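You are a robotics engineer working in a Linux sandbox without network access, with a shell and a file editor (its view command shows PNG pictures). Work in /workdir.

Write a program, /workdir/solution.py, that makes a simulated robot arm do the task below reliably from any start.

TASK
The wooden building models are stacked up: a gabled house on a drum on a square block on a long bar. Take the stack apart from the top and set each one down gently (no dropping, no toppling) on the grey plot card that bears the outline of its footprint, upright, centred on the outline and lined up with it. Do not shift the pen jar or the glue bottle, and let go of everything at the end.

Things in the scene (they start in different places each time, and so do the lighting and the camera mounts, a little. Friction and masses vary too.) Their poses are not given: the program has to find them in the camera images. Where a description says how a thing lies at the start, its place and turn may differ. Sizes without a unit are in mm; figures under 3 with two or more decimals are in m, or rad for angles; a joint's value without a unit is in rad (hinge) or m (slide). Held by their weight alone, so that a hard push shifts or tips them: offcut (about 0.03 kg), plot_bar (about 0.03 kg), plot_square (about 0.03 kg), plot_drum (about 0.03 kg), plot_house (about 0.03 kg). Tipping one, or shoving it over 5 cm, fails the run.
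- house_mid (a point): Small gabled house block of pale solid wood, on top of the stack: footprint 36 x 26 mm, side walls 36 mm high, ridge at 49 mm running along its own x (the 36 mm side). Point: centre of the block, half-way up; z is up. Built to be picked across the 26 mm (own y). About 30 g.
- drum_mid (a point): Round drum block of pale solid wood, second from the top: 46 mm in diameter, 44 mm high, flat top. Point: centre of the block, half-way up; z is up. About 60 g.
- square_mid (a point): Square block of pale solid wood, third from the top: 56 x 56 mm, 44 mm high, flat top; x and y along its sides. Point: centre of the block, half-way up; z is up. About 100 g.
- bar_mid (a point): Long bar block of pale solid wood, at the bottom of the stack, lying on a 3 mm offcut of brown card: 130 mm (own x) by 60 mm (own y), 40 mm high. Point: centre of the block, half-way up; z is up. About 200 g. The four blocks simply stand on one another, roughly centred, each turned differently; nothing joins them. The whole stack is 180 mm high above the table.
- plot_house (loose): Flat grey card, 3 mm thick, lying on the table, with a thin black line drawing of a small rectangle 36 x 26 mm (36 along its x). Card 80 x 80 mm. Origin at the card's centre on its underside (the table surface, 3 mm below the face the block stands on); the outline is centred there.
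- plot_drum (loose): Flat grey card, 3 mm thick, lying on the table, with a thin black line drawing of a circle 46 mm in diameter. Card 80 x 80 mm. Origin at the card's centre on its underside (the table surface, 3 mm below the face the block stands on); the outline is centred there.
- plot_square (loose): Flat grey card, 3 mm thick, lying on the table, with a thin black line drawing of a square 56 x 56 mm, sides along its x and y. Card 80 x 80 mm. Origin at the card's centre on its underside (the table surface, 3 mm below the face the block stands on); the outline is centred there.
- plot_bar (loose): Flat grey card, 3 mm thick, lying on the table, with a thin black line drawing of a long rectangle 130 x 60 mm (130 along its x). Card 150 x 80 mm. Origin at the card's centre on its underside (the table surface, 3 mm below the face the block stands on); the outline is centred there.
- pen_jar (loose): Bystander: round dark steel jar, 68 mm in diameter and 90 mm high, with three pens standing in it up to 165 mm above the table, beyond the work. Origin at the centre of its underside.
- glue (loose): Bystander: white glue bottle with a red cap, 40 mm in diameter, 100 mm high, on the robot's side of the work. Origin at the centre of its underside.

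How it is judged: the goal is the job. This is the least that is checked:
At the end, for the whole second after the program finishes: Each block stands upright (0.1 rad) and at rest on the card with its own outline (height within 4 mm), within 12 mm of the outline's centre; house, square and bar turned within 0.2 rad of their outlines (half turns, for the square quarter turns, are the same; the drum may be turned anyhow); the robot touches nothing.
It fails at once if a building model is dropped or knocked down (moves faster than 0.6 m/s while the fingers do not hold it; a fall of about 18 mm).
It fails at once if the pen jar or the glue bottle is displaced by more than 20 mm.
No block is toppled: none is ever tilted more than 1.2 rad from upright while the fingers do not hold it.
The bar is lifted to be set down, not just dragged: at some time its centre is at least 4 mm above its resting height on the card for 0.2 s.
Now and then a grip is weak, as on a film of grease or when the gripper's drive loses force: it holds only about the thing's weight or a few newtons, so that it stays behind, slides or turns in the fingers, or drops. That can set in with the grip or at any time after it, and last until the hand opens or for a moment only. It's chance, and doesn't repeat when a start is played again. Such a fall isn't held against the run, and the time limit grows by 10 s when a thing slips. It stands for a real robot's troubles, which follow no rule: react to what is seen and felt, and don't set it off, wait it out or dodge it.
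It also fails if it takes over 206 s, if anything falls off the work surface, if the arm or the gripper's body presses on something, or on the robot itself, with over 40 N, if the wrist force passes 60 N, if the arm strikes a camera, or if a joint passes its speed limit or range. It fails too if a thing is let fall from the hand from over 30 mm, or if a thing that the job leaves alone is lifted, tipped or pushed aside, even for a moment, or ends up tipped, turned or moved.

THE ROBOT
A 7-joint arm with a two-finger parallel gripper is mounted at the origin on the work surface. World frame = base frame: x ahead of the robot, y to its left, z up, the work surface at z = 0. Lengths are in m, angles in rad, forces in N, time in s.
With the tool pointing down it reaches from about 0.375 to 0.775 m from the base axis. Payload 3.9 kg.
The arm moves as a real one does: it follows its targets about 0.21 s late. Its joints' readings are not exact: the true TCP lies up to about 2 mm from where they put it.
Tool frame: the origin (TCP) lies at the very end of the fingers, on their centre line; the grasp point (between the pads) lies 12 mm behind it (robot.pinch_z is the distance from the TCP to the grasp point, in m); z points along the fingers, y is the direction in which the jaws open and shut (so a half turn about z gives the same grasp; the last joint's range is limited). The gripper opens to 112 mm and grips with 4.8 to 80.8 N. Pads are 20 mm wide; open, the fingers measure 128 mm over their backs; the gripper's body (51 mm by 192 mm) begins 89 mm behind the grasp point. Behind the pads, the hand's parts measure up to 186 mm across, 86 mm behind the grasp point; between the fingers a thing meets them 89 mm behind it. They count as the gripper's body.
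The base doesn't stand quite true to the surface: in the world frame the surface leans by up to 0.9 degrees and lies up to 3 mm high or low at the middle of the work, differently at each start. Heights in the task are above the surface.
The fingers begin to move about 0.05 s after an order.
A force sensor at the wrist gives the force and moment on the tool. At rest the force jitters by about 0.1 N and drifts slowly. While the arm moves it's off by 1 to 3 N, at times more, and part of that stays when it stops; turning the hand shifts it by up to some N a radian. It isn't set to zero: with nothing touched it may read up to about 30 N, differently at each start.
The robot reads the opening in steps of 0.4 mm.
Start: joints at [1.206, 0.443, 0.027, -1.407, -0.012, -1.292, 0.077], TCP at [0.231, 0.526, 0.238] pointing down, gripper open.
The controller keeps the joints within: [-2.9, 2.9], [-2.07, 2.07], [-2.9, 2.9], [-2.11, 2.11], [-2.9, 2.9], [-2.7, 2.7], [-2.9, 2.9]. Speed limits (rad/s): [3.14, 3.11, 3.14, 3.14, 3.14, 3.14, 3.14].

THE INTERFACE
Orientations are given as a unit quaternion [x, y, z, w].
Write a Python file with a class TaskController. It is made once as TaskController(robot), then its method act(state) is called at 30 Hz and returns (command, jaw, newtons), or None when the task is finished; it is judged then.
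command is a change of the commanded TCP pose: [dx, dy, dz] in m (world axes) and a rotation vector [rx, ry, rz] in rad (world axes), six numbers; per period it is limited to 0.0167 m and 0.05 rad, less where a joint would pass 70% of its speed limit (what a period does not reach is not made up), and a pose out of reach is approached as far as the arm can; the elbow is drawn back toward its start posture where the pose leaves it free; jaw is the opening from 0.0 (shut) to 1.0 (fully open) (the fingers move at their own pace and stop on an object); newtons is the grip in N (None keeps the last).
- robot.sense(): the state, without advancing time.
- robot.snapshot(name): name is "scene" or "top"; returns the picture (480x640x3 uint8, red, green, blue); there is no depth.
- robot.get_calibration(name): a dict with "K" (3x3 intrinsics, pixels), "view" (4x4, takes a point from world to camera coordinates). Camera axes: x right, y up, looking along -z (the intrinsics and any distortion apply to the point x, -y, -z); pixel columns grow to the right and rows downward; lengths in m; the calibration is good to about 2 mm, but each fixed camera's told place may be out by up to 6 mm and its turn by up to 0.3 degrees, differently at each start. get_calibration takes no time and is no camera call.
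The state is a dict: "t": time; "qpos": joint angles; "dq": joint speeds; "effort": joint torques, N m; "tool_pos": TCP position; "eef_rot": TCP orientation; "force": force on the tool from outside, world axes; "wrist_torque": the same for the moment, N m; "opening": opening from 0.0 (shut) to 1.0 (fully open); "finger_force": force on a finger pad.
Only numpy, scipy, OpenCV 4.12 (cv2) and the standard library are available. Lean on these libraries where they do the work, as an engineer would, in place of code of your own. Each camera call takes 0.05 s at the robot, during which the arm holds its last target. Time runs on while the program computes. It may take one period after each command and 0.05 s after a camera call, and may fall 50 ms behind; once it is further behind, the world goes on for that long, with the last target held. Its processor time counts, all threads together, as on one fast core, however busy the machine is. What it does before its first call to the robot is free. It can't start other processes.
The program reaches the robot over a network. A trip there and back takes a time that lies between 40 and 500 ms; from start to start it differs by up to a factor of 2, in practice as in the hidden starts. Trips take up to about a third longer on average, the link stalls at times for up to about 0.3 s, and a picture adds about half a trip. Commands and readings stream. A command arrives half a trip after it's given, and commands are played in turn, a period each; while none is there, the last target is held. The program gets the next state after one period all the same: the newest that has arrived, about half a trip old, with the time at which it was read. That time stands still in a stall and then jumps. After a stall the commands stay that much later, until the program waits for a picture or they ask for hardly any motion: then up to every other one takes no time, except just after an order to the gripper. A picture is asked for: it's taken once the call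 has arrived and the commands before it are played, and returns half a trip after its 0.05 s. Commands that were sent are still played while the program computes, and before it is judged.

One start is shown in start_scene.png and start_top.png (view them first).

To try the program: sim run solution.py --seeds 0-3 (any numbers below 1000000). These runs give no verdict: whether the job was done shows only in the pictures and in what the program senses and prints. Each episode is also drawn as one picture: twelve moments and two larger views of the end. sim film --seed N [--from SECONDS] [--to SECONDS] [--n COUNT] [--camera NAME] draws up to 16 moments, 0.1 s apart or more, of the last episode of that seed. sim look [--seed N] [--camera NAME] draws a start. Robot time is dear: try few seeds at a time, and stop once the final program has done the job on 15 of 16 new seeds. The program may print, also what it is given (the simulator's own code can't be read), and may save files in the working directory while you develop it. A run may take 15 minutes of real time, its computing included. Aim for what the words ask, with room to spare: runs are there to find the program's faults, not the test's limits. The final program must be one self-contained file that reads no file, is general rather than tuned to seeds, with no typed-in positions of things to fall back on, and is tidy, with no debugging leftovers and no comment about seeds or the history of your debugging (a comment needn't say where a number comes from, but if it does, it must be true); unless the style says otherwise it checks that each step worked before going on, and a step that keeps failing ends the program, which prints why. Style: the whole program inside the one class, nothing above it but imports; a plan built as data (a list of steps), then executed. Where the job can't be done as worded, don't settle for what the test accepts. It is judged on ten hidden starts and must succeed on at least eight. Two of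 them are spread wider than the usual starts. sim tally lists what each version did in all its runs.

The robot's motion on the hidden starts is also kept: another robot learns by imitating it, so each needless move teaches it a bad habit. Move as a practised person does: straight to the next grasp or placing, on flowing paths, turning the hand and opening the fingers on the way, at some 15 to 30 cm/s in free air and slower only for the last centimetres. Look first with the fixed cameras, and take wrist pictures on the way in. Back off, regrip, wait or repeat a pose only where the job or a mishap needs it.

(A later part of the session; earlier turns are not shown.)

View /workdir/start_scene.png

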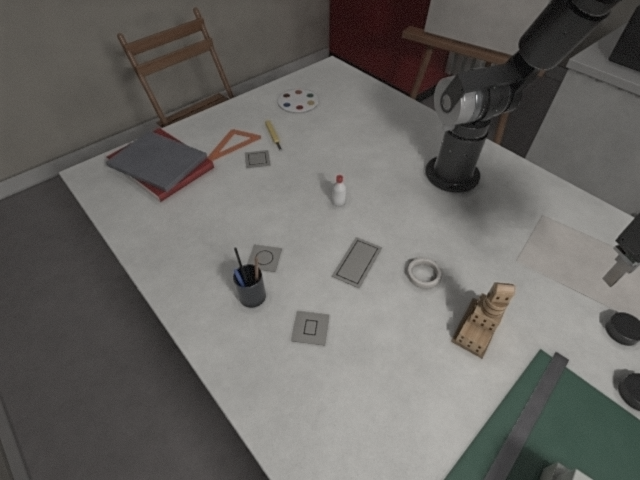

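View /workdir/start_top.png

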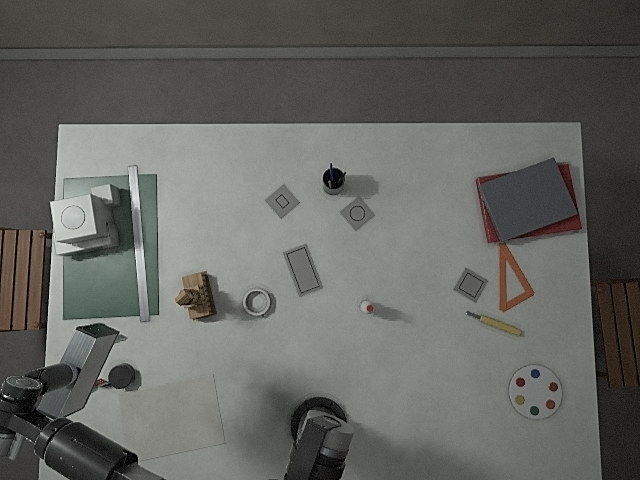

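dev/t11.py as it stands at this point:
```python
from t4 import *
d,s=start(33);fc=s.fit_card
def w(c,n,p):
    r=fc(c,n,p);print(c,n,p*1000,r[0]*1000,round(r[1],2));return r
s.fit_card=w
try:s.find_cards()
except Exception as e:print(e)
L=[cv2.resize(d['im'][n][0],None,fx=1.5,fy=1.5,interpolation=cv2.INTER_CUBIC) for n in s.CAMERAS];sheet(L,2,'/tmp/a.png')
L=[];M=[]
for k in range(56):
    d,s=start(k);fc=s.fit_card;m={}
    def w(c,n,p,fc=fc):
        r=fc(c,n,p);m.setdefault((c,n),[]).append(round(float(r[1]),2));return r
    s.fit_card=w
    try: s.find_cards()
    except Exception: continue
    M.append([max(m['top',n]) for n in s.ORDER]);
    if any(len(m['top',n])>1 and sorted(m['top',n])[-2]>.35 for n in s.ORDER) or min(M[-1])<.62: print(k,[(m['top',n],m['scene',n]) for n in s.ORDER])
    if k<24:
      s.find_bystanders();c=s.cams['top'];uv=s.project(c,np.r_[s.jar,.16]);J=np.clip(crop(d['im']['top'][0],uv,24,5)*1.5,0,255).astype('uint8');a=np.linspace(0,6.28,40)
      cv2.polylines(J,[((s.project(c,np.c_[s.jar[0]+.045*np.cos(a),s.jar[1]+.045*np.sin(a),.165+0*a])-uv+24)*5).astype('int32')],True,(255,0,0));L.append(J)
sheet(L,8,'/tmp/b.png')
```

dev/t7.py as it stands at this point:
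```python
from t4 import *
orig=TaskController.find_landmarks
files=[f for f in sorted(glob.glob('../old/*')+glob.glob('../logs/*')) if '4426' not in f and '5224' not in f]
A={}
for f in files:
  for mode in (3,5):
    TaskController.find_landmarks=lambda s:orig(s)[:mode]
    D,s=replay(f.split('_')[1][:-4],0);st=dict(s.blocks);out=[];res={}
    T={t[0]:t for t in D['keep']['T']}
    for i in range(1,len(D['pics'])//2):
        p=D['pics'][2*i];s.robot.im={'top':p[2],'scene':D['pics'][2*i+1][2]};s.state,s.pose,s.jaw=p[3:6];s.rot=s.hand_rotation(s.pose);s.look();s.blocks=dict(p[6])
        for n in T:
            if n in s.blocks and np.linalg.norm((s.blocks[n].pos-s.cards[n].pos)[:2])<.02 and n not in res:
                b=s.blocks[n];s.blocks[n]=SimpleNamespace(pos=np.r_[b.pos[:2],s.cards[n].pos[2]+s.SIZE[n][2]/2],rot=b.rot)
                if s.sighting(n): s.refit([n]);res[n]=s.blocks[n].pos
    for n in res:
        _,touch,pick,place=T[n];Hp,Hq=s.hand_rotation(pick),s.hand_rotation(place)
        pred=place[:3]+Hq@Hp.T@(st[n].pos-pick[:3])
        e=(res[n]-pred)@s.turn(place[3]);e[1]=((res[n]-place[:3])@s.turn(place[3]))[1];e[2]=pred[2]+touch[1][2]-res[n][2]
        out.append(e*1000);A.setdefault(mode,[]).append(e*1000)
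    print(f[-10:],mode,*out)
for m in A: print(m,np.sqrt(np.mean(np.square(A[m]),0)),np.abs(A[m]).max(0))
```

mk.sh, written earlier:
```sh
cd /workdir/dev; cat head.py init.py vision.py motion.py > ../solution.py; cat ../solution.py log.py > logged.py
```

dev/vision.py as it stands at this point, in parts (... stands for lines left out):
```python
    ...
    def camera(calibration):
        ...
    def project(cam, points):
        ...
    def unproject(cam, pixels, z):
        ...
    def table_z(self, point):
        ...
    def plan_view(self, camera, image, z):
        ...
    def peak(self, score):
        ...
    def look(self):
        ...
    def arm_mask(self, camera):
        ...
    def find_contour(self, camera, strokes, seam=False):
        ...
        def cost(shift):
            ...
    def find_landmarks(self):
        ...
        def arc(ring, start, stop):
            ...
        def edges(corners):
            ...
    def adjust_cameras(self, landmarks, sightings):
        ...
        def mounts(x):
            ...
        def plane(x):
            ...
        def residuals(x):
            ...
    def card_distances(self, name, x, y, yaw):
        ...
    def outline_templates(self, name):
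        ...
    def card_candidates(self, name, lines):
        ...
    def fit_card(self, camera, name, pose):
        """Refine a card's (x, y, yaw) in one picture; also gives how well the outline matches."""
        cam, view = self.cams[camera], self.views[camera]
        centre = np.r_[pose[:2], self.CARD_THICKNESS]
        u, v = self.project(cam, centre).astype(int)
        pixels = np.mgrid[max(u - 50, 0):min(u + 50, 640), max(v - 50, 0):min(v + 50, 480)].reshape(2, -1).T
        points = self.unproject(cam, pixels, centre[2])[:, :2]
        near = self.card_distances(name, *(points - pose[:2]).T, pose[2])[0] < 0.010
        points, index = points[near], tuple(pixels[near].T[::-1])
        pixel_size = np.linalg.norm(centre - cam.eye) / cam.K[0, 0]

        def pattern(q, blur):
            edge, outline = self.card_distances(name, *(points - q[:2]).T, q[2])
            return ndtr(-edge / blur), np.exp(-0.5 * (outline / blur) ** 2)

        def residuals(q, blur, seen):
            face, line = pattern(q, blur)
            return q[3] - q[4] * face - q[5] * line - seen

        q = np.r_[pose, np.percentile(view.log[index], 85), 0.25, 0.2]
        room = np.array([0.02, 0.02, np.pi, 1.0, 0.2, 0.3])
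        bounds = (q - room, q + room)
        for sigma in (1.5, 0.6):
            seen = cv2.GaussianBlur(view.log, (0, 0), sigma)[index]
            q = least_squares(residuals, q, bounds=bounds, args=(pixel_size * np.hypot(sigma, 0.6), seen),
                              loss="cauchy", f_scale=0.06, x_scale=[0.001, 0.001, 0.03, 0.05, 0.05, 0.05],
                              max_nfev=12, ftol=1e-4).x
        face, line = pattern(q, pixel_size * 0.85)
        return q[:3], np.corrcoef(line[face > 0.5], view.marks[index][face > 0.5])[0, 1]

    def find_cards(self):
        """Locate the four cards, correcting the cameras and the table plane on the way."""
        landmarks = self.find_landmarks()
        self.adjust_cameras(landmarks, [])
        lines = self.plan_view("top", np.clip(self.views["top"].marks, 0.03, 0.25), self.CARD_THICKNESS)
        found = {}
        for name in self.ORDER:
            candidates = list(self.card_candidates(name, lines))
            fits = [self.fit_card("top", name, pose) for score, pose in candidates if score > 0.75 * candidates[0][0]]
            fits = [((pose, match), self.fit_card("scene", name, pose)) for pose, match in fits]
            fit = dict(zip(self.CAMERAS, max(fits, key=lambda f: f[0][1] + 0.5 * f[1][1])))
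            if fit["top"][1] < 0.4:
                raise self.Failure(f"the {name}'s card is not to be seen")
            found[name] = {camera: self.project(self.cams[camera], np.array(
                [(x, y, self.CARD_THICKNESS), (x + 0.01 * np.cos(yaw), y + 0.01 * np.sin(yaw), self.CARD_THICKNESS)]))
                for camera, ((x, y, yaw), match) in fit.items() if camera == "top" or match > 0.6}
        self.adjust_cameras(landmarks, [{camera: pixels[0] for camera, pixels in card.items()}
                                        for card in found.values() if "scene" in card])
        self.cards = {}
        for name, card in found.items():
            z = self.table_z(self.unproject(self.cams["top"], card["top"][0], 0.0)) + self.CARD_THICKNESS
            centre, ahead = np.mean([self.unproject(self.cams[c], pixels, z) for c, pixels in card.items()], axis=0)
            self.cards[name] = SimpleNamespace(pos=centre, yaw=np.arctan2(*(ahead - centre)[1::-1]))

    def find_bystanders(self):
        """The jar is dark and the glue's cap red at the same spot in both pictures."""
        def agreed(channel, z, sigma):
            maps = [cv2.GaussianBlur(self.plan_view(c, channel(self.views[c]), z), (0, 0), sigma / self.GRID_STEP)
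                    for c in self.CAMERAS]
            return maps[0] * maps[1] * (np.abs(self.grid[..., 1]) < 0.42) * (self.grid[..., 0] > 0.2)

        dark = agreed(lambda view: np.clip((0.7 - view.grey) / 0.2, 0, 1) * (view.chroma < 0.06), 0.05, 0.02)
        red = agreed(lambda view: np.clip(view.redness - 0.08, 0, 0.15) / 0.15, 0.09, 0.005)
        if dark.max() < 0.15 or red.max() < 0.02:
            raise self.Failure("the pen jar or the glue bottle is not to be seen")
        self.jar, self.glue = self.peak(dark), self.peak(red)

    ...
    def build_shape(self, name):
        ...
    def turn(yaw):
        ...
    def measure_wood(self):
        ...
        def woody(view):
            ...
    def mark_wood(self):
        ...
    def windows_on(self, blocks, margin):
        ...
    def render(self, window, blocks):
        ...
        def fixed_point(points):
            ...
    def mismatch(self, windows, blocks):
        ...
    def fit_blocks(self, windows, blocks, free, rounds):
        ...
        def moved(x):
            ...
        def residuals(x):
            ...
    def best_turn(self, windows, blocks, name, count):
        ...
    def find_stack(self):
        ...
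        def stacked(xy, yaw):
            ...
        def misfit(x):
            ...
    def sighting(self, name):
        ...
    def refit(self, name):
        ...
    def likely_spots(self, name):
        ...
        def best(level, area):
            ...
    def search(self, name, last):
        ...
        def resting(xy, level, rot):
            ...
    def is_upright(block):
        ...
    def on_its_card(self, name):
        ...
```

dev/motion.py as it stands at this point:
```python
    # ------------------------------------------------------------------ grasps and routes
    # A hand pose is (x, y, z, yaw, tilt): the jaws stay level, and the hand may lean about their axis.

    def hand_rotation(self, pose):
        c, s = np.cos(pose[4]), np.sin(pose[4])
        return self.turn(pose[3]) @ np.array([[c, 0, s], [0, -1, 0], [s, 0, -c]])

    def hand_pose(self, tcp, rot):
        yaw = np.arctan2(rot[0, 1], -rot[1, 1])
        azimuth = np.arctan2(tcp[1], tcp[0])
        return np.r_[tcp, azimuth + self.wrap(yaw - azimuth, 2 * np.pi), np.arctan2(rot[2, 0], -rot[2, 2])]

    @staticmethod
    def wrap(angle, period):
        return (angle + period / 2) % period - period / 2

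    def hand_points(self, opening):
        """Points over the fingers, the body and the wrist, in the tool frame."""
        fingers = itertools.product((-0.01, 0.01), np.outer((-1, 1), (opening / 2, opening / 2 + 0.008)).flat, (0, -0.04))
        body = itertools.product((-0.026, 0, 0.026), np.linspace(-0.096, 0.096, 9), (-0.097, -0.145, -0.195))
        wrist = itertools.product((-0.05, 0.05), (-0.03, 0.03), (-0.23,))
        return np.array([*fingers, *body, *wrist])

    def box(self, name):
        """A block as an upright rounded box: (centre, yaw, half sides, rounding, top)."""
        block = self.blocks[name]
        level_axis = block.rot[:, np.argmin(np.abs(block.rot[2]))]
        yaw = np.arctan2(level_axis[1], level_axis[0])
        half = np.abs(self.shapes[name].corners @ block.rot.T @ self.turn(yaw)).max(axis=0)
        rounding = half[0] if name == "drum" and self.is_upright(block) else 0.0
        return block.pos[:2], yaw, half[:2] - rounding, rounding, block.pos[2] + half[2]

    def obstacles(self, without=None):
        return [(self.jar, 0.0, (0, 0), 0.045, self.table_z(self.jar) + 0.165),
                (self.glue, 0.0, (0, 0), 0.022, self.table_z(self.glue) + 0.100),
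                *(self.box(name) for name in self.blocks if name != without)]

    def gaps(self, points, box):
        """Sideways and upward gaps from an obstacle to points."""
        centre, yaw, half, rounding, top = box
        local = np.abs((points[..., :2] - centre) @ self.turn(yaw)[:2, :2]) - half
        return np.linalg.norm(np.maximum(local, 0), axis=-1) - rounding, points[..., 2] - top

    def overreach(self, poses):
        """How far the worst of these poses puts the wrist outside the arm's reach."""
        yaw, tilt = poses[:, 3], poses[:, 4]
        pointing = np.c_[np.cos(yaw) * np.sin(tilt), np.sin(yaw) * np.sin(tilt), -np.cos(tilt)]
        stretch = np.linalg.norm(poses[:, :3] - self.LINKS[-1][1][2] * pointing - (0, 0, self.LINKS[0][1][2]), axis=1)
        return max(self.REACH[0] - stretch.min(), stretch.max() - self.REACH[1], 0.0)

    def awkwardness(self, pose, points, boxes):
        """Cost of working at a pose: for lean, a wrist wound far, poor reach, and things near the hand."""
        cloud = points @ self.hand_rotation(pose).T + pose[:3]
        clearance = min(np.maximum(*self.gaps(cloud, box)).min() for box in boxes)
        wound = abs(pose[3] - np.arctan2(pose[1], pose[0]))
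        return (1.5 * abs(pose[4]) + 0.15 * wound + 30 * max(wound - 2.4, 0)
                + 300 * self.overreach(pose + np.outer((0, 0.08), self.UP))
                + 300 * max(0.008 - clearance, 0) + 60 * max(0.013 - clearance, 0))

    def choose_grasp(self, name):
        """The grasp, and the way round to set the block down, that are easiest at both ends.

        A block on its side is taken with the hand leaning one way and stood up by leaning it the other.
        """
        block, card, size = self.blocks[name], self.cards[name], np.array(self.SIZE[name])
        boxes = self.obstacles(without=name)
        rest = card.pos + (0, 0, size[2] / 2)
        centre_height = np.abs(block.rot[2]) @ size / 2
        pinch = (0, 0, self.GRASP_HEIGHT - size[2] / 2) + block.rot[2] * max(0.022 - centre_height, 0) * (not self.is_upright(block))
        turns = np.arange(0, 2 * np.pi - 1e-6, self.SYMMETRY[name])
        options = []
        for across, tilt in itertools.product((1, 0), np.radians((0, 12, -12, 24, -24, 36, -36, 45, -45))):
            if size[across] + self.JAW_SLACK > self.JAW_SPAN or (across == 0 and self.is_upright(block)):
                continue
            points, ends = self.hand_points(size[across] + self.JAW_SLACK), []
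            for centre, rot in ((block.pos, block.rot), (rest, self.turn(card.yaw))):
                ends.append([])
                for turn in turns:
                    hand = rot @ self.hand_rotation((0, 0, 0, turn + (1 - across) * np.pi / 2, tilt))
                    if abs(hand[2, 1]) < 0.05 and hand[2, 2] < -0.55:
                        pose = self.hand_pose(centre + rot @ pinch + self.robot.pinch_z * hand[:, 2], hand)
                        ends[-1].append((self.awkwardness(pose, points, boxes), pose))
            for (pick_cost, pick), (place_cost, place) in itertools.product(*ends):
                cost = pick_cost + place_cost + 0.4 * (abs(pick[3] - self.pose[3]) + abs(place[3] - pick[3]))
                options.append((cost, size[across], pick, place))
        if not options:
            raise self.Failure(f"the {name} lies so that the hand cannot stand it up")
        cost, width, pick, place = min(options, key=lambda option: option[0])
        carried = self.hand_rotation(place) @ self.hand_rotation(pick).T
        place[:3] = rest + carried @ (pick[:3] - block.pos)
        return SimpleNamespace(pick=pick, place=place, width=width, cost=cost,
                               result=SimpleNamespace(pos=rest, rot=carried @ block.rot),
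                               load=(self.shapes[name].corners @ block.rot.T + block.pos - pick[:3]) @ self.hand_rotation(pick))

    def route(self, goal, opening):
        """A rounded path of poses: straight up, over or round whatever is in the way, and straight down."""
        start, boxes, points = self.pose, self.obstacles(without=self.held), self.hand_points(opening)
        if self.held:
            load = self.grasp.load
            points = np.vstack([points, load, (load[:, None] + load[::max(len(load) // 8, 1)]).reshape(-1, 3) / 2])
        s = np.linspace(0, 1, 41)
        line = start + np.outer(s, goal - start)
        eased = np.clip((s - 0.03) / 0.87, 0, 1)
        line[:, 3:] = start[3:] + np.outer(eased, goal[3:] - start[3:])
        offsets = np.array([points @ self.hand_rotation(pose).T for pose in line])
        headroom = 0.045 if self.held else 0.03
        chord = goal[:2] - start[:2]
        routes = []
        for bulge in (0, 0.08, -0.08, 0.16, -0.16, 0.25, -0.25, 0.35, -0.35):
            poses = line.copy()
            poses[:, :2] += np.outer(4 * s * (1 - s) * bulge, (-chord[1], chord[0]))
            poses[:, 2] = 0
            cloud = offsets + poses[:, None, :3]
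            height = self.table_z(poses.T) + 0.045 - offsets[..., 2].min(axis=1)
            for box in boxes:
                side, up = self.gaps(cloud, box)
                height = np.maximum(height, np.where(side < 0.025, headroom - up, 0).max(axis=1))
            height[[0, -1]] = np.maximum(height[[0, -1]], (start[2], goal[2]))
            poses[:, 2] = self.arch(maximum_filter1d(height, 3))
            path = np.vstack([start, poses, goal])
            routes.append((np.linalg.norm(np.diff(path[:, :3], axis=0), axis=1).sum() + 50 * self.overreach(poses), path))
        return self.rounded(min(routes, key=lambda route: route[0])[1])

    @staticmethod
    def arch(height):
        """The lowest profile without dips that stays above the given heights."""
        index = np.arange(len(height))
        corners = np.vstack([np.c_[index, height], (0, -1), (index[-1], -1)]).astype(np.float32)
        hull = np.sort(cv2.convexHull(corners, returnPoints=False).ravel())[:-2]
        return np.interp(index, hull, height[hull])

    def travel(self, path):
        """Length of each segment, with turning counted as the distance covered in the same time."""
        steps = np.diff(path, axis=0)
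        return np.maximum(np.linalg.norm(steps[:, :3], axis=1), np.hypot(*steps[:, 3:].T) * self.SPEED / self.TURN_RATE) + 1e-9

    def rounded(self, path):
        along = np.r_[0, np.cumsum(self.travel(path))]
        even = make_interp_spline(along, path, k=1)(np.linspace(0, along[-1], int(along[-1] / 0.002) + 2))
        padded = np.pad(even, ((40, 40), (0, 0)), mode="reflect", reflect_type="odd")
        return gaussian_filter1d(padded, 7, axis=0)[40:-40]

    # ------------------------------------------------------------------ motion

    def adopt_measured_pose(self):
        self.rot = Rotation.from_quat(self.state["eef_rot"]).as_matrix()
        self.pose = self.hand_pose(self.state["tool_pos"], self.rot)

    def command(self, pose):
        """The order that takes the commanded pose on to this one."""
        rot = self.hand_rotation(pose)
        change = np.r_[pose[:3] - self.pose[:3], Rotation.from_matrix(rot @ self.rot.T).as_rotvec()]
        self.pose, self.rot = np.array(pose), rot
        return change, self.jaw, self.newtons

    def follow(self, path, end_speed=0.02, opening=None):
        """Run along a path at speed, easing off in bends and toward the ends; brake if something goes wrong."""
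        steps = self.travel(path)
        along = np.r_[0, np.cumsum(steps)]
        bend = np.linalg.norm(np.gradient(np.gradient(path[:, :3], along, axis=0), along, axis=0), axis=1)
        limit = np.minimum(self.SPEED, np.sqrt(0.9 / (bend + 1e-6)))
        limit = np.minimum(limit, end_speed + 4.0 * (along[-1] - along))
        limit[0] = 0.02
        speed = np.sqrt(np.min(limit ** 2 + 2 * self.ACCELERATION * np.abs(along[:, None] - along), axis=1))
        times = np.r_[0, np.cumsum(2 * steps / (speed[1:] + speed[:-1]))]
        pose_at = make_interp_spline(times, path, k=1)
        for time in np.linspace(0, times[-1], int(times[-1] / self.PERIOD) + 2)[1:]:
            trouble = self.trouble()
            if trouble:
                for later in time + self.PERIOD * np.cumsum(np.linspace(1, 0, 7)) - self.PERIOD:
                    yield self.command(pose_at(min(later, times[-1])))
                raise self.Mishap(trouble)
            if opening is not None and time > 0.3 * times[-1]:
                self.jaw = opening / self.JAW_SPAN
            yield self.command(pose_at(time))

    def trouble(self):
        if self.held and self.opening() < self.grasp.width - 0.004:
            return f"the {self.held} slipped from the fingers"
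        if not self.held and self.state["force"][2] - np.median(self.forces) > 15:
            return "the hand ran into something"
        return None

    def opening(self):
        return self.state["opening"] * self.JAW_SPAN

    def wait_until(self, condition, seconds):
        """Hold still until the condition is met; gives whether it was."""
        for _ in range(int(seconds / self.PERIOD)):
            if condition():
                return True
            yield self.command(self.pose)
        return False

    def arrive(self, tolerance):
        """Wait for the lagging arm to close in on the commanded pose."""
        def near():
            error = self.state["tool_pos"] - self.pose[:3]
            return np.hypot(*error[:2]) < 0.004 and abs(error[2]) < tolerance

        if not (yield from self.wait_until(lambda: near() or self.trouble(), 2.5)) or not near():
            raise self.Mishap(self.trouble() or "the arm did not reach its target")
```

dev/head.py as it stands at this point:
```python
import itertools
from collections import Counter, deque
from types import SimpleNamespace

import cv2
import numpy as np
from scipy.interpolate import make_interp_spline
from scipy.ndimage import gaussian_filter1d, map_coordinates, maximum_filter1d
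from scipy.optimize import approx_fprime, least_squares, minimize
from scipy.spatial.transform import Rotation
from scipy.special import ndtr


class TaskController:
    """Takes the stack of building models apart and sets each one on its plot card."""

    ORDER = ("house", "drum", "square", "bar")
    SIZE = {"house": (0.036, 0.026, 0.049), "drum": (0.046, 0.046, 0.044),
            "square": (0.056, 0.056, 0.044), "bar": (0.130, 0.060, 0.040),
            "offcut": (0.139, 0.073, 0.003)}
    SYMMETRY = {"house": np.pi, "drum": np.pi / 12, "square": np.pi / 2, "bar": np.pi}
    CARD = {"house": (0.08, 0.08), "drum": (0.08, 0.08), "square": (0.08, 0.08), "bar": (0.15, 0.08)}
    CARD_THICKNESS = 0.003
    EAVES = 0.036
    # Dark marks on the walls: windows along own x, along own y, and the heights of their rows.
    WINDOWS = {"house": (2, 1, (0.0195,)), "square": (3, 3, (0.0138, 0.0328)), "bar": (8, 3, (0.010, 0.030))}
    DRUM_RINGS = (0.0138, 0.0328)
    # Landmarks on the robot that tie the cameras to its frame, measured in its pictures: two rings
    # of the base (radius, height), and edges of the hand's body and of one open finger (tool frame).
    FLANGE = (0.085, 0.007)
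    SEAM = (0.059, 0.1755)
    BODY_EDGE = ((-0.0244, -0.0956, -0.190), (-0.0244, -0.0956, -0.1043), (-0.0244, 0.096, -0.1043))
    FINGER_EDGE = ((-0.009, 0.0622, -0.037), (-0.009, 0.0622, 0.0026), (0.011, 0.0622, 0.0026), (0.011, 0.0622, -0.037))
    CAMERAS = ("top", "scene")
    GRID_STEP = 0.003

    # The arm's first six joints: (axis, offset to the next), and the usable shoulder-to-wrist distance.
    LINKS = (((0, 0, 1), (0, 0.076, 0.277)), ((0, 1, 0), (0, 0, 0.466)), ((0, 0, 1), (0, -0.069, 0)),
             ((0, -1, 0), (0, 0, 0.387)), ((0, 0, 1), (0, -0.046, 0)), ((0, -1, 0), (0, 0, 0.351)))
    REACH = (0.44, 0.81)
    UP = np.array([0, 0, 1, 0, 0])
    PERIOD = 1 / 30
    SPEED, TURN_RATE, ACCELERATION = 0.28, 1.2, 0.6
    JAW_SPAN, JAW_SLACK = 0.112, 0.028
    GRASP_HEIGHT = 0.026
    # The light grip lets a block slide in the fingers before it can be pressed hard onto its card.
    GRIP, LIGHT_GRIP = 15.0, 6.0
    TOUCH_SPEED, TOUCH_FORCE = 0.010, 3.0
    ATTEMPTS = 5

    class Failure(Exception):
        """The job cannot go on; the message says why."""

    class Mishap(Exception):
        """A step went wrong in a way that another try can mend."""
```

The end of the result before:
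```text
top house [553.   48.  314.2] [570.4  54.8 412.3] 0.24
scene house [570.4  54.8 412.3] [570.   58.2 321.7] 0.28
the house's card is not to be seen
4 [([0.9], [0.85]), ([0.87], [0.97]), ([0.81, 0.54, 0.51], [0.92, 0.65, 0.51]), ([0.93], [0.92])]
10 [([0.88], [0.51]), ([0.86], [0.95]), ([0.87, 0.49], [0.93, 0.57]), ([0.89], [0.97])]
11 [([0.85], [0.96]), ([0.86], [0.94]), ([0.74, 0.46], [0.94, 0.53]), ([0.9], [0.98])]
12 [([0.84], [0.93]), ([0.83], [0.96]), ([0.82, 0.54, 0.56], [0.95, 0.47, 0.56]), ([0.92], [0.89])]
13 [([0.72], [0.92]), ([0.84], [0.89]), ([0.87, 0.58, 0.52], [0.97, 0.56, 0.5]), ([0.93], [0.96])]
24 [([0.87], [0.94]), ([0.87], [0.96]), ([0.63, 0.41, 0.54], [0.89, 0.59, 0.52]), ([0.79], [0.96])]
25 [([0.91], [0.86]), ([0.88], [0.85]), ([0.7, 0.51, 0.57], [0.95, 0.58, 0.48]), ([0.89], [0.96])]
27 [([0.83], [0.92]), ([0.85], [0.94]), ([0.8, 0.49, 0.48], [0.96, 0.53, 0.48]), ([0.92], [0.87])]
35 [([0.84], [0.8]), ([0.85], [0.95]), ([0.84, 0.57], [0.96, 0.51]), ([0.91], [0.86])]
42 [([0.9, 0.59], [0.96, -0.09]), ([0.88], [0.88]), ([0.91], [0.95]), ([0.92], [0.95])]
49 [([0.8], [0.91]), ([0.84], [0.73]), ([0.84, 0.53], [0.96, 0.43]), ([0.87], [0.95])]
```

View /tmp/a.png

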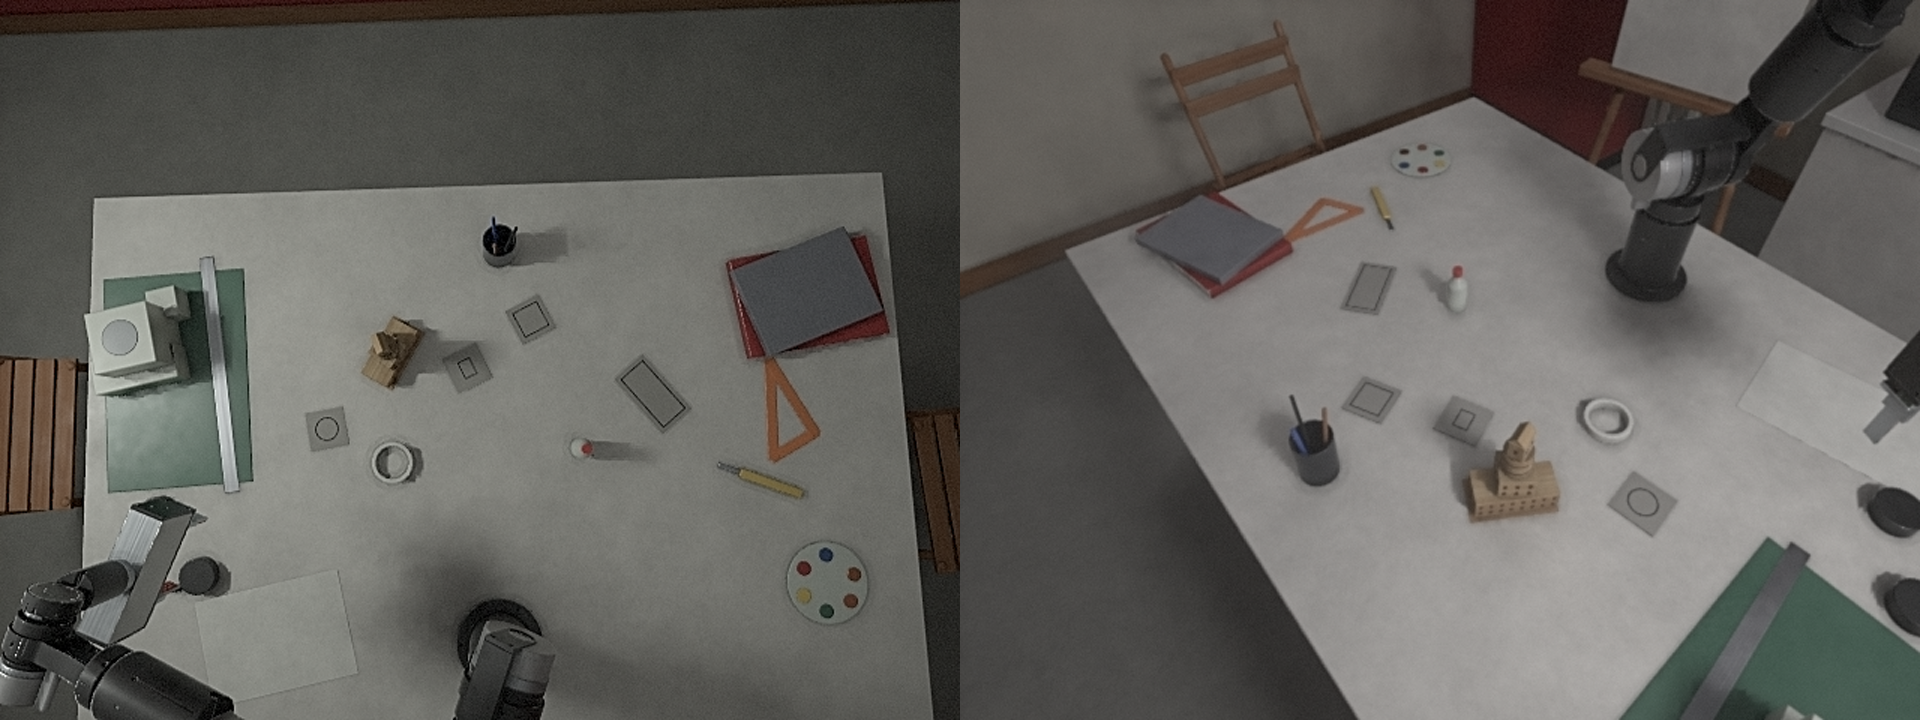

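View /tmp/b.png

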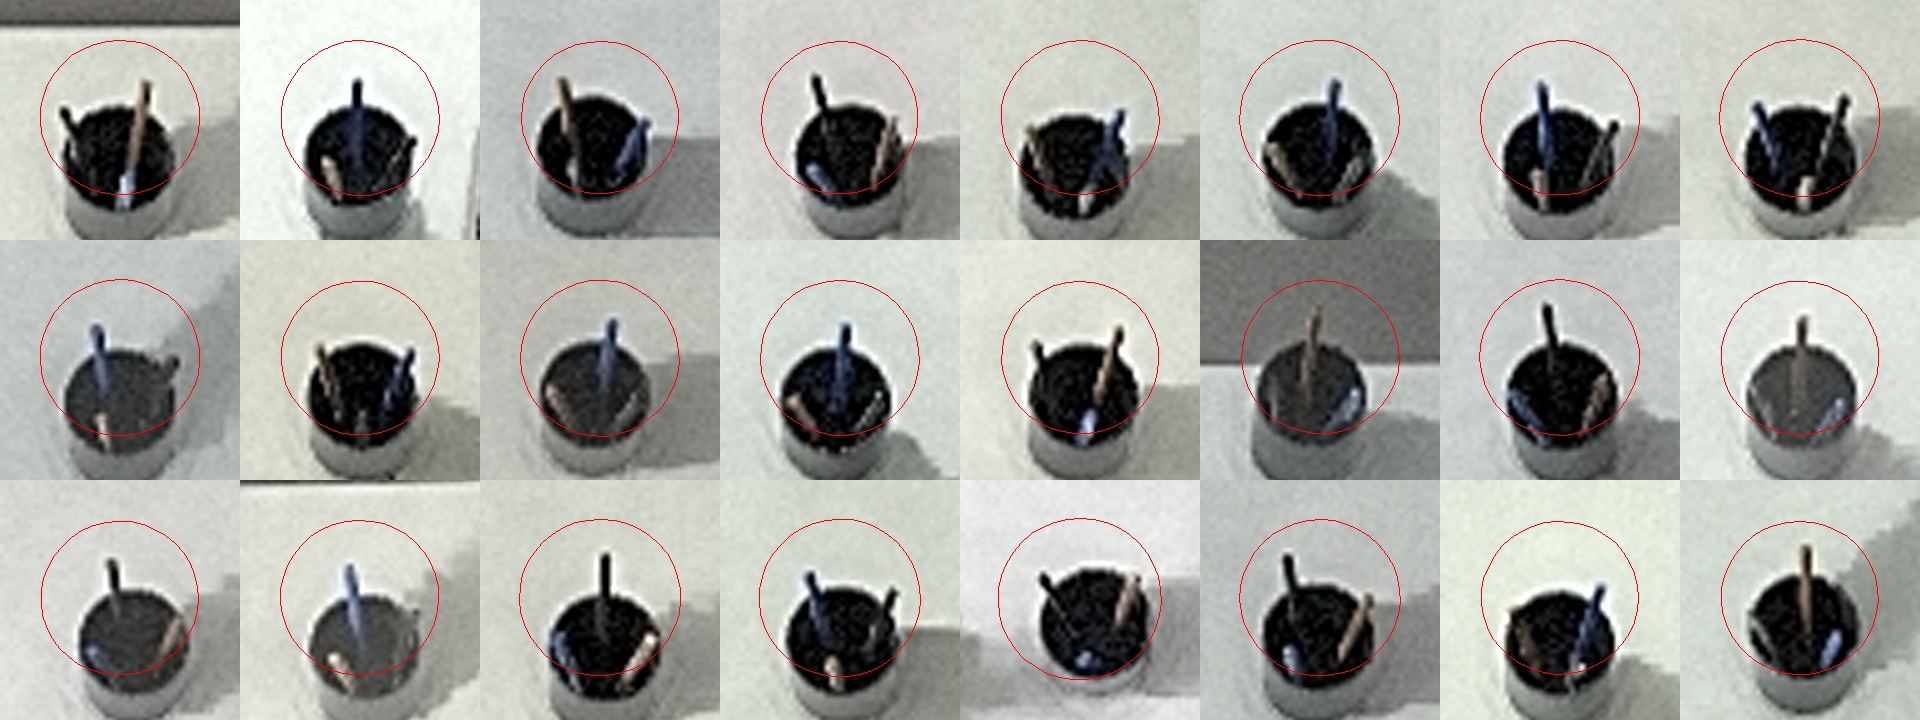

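```bash
cd /workdir/dev; python3 - <<'E'
t=open('vision.py').read()
a=t.index("        def residuals(q, blur, seen)");b=t.index("        face, line = pattern(q, pixel_size * 0.85)")
t=t[:a]+'''        def refine(q, picture, sigma, room):
            seen, blur = cv2.GaussianBlur(picture, (0, 0), sigma)[index], pixel_size * np.hypot(sigma, 0.6)
            return least_squares(lambda q: q[3] + q[4:] @ pattern(q, blur) - seen, q, bounds=(q - room, q + room),
                                 loss="cauchy", f_scale=0.06, x_scale=[0.001, 0.001, 0.03, 0.05, 0.05, 0.05],
                                 max_nfev=12, ftol=1e-4).x

        # First the outline alone, which shadows do not disturb; then the card's edge too, for its turn.
        q = np.r_[pose, 0.02, 0.0, 0.1]
        for sigma in (2.0, 1.0):
            q = refine(q, view.marks, sigma, np.array([0.015, 0.015, 0.3, 0.1, 0.001, 0.09]))
        q = refine(np.r_[q[:3], np.percentile(view.log[index], 85), -0.25, -0.2], view.log, 0.6,
                   np.array([0.002, 0.002, 0.2, 1.0, 0.2, 0.3]))
'''+t[b:]
t=t.replace('''        def agreed(channel, z, sigma):
            maps = [cv2.GaussianBlur(self.plan_view(c, channel(self.views[c]), z), (0, 0), sigma / self.GRID_STEP)
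                    for c in self.CAMERAS]''','''        def agreed(channel, heights, sigma):
            maps = [cv2.GaussianBlur(self.plan_view(c, channel(self.views[c]), z), (0, 0), sigma / self.GRID_STEP)
                    for c, z in zip(self.CAMERAS, heights)]''').replace("(view.chroma < 0.06), 0.05, 0.02)","(view.chroma < 0.06), (0.08, 0.06), 0.02)").replace("/ 0.15, 0.09, 0.005)","/ 0.15, (0.095, 0.09), 0.005)")
t=t.replace('''np.arctan2(*(ahead - centre)[1::-1]))
''','''np.arctan2(*(ahead - centre)[1::-1]))
        if any(np.linalg.norm(a.pos - b.pos) < 0.06 for a, b in itertools.combinations(self.cards.values(), 2)):
            raise self.Failure("the cards cannot be told apart")
''')
open('vision.py','w').write(t)
t=open('motion.py').read()
t=t.replace("(0, 0), 0.045, self.table_z(self.jar) + 0.165","(0, 0), 0.042, self.table_z(self.jar) + 0.168").replace("0.022, self.table_z(self.glue) + 0.100","0.022, self.table_z(self.glue) + 0.101")
t=t.replace("np.where(side < 0.025, headroom - up, 0)","np.where(side < 0.025, headroom - up, 0)")
open('motion.py','w').write(t)
t=open('head.py').read()
t=t.replace("(0.44, 0.81)","(0.44, 0.82)")
open('head.py','w').write(t)
E
sh mk.sh; sed -i 's/(0.44, 0.81)//' t10.py; python3 t10.py | awk '{s=0; for(i=1;i<=NF;i++){ if($i~/^[0-9]+\/[0-9]+$/){split($i,a,"/"); if(a[1]<16||a[2]>0)s=1} if($i~/^t-?[1-9]/||$i=="FAIL")s=1} if(s)print}'; python3 t11.py; python3 t7.py | tail -1; python3 -c "
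import pickle,glob,numpy as np
L=pickle.load(open(glob.glob('/workdir/old/*5910*')[0],'rb'))['L'];Q=np.array([l[0]['qpos'] for l in L]);print(Q.min(0).round(2),Q.max(0).round(2))"
```

View /tmp/b.png

```text
1 r 0.45 off 4 | h c1.0 t0 99/0 99/0 | d c0.9 t0 94/0 46/0 | s c0.9 t0 48/0 99/0 | b c5.0 t36 74/0 16/0 
6 r 0.53 off 4 | h c1.2 t12 99/0 30/0 | d c0.3 t0 28/0 99/0 | s c0.3 t0 99/0 99/0 | b c1.1 t0 99/0 78/0 
8 r 0.45 off 2 | h c1.4 t-12 99/0 47/0 | d c0.2 t0 47/0 99/0 | s c0.4 t0 99/0 99/0 | b c0.5 t0 99/0 56/0 
14 r 0.56 off 3 | h c0.7 t0 99/0 99/0 | d c0.2 t0 99/0 99/0 | s c0.8 t0 75/0 15/0 | b c0.7 t0 13/0 92/0 
16 r 0.58 off 4 | h c1.0 t0 99/0 75/0 | d c0.2 t0 90/0 99/0 | s c0.6 t0 93/0 65/0 | b c2.0 t12 46/0 20/0 
18 r 0.43 off 4 | h c1.1 t0 99/0 99/0 | d c1.0 t0 99/0 37/0 | s c0.6 t0 27/0 69/0 | b c1.6 t-12 75/0 60/0 
19 r 0.43 off 2 | h c0.4 t0 90/0 90/0 | d c0.1 t0 75/0 75/0 | s c0.2 t0 55/0 48/0 | b c0.8 t0 58/1 26/1 
20 r 0.61 off 3 | h c1.4 t0 98/0 14/0 | d c0.1 t0 12/0 31/0 | s c0.7 t0 53/0 27/0 | b c0.9 t0 27/0 10/0 
26 r 0.62 off 2 | h c0.9 t0 99/0 99/0 | d c0.2 t0 99/0 51/0 | s c0.2 t0 51/0 15/0 | b c0.8 t0 13/0 32/1 
31 r 0.66 off 3 | h c0.9 t0 99/0 99/0 | d c0.2 t0 99/0 67/0 | s c0.4 t0 67/0 14/0 | b c0.6 t0 14/0 85/0 
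39 r 0.68 off 3 | h c0.6 t0 99/0 51/0 | d c0.2 t0 54/0 85/0 | s c0.8 t-12 58/0 38/0 | b c0.1 t0 39/0 47/0 
44 r 0.43 off 4 | h c0.5 t0 57/0 57/0 | d c0.3 t0 35/0 34/0 | s c0.4 t0 25/0 25/0 | b c0.8 t0 13/1 13/1 
49 r 0.72 off 3 | h c0.5 t0 54/0 74/0 | d c0.3 t0 30/0 30/0 | s c0.7 t0 10/0 7/0 | b c0.2 t0 7/0 27/0 
53 r 0.60 off 5 | h c1.1 t0 99/0 13/0 | d c0.1 t0 13/0 69/0 | s c0.2 t0 70/0 70/0 | b c6.2 t36 83/12 12/12 
top house [553.   48.  314.2] [555.1  49.6 454.8] 0.75
scene house [555.1  49.6 454.8] [555.4  52.9 419.6] 0.73
top drum [436. 345.   0.] [434.8 343.8 154.9] 0.86
scene drum [434.8 343.8 154.9] [433.9 344.9 164.3] 0.95
top square [652.  -87.  392.7] [651.4 -87.6 458.1] 0.85
scene square [651.4 -87.6 458.1] [652.7 -82.6 457. ] 0.96
top bar [ 487. -333.  733.] [ 486.9 -334.   681.9] 0.9
scene bar [ 486.9 -334.   681.9] [ 492.  -326.1  683.7] 0.9
4 [([0.9], [0.85]), ([0.87], [0.97]), ([0.81, 0.57, 0.55], [0.92, 0.66, 0.58]), ([0.93], [0.92])]
10 [([0.88], [0.59]), ([0.88], [0.96]), ([0.87, 0.52], [0.93, 0.57]), ([0.89], [0.97])]
11 [([0.85], [0.96]), ([0.86], [0.94]), ([0.74, 0.56], [0.94, 0.54]), ([0.9], [0.98])]
12 [([0.84], [0.93]), ([0.83], [0.96]), ([0.82, 0.56, 0.56], [0.95, 0.52, 0.58]), ([0.92], [0.89])]
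13 [([0.72], [0.92]), ([0.84], [0.89]), ([0.87, 0.59, 0.52], [0.97, 0.59, 0.57]), ([0.93], [0.96])]
24 [([0.87], [0.94]), ([0.87], [0.96]), ([0.63, 0.46, 0.54], [0.89, 0.59, 0.56]), ([0.79], [0.96])]
25 [([0.91], [0.86]), ([0.88], [0.85]), ([0.7, 0.53, 0.57], [0.95, 0.58, 0.5]), ([0.89], [0.96])]
27 [([0.83], [0.92]), ([0.85], [0.94]), ([0.8, 0.52, 0.48], [0.96, 0.53, 0.49]), ([0.92], [0.87])]
35 [([0.84], [0.81]), ([0.85], [0.96]), ([0.85, 0.58], [0.96, 0.56]), ([0.91], [0.86])]
36 [([0.88], [0.89]), ([0.83, 0.7], [0.97, 0.38]), ([0.83], [0.97]), ([0.86], [0.87])]
37 [([0.89, 0.52], [0.95, 0.08]), ([0.86], [0.83]), ([0.85], [0.98]), ([0.93], [0.95])]
42 [([0.9, 0.56], [0.96, 0.25]), ([0.88], [0.88]), ([0.91], [0.95]), ([0.92], [0.95])]
49 [([0.8], [0.91]), ([0.84], [0.74]), ([0.84, 0.54], [0.96, 0.49]), ([0.87], [0.95])]
52 [([0.87], [0.96]), ([0.85], [0.19]), ([0.92, 0.53], [0.96, 0.62]), ([0.87], [0.92])]
53 [([0.84, 0.45], [0.89, 0.3]), ([0.84], [0.98]), ([0.85], [0.92]), ([0.86], [0.45])]
55 [([0.79, 0.46], [0.81, 0.4]), ([0.85], [0.93]), ([0.91], [0.89]), ([0.91], [0.95])]
[-0.41  0.15 -0.91 -2.01 -1.1  -1.42 -2.3 ] [ 1.21  1.06  0.18 -1.36  0.34  0.15  2.5 ]
Traceback (most recent call last):
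  File "/workdir/dev/t7.py", line 15, in <module>
    if s.sighting(n): s.refit([n]);res[n]=s.blocks[n].pos
                      ~~~~~~~^^^^^
  File "<string>", line 608, in refit
TypeError: unhashable type: 'list'
```

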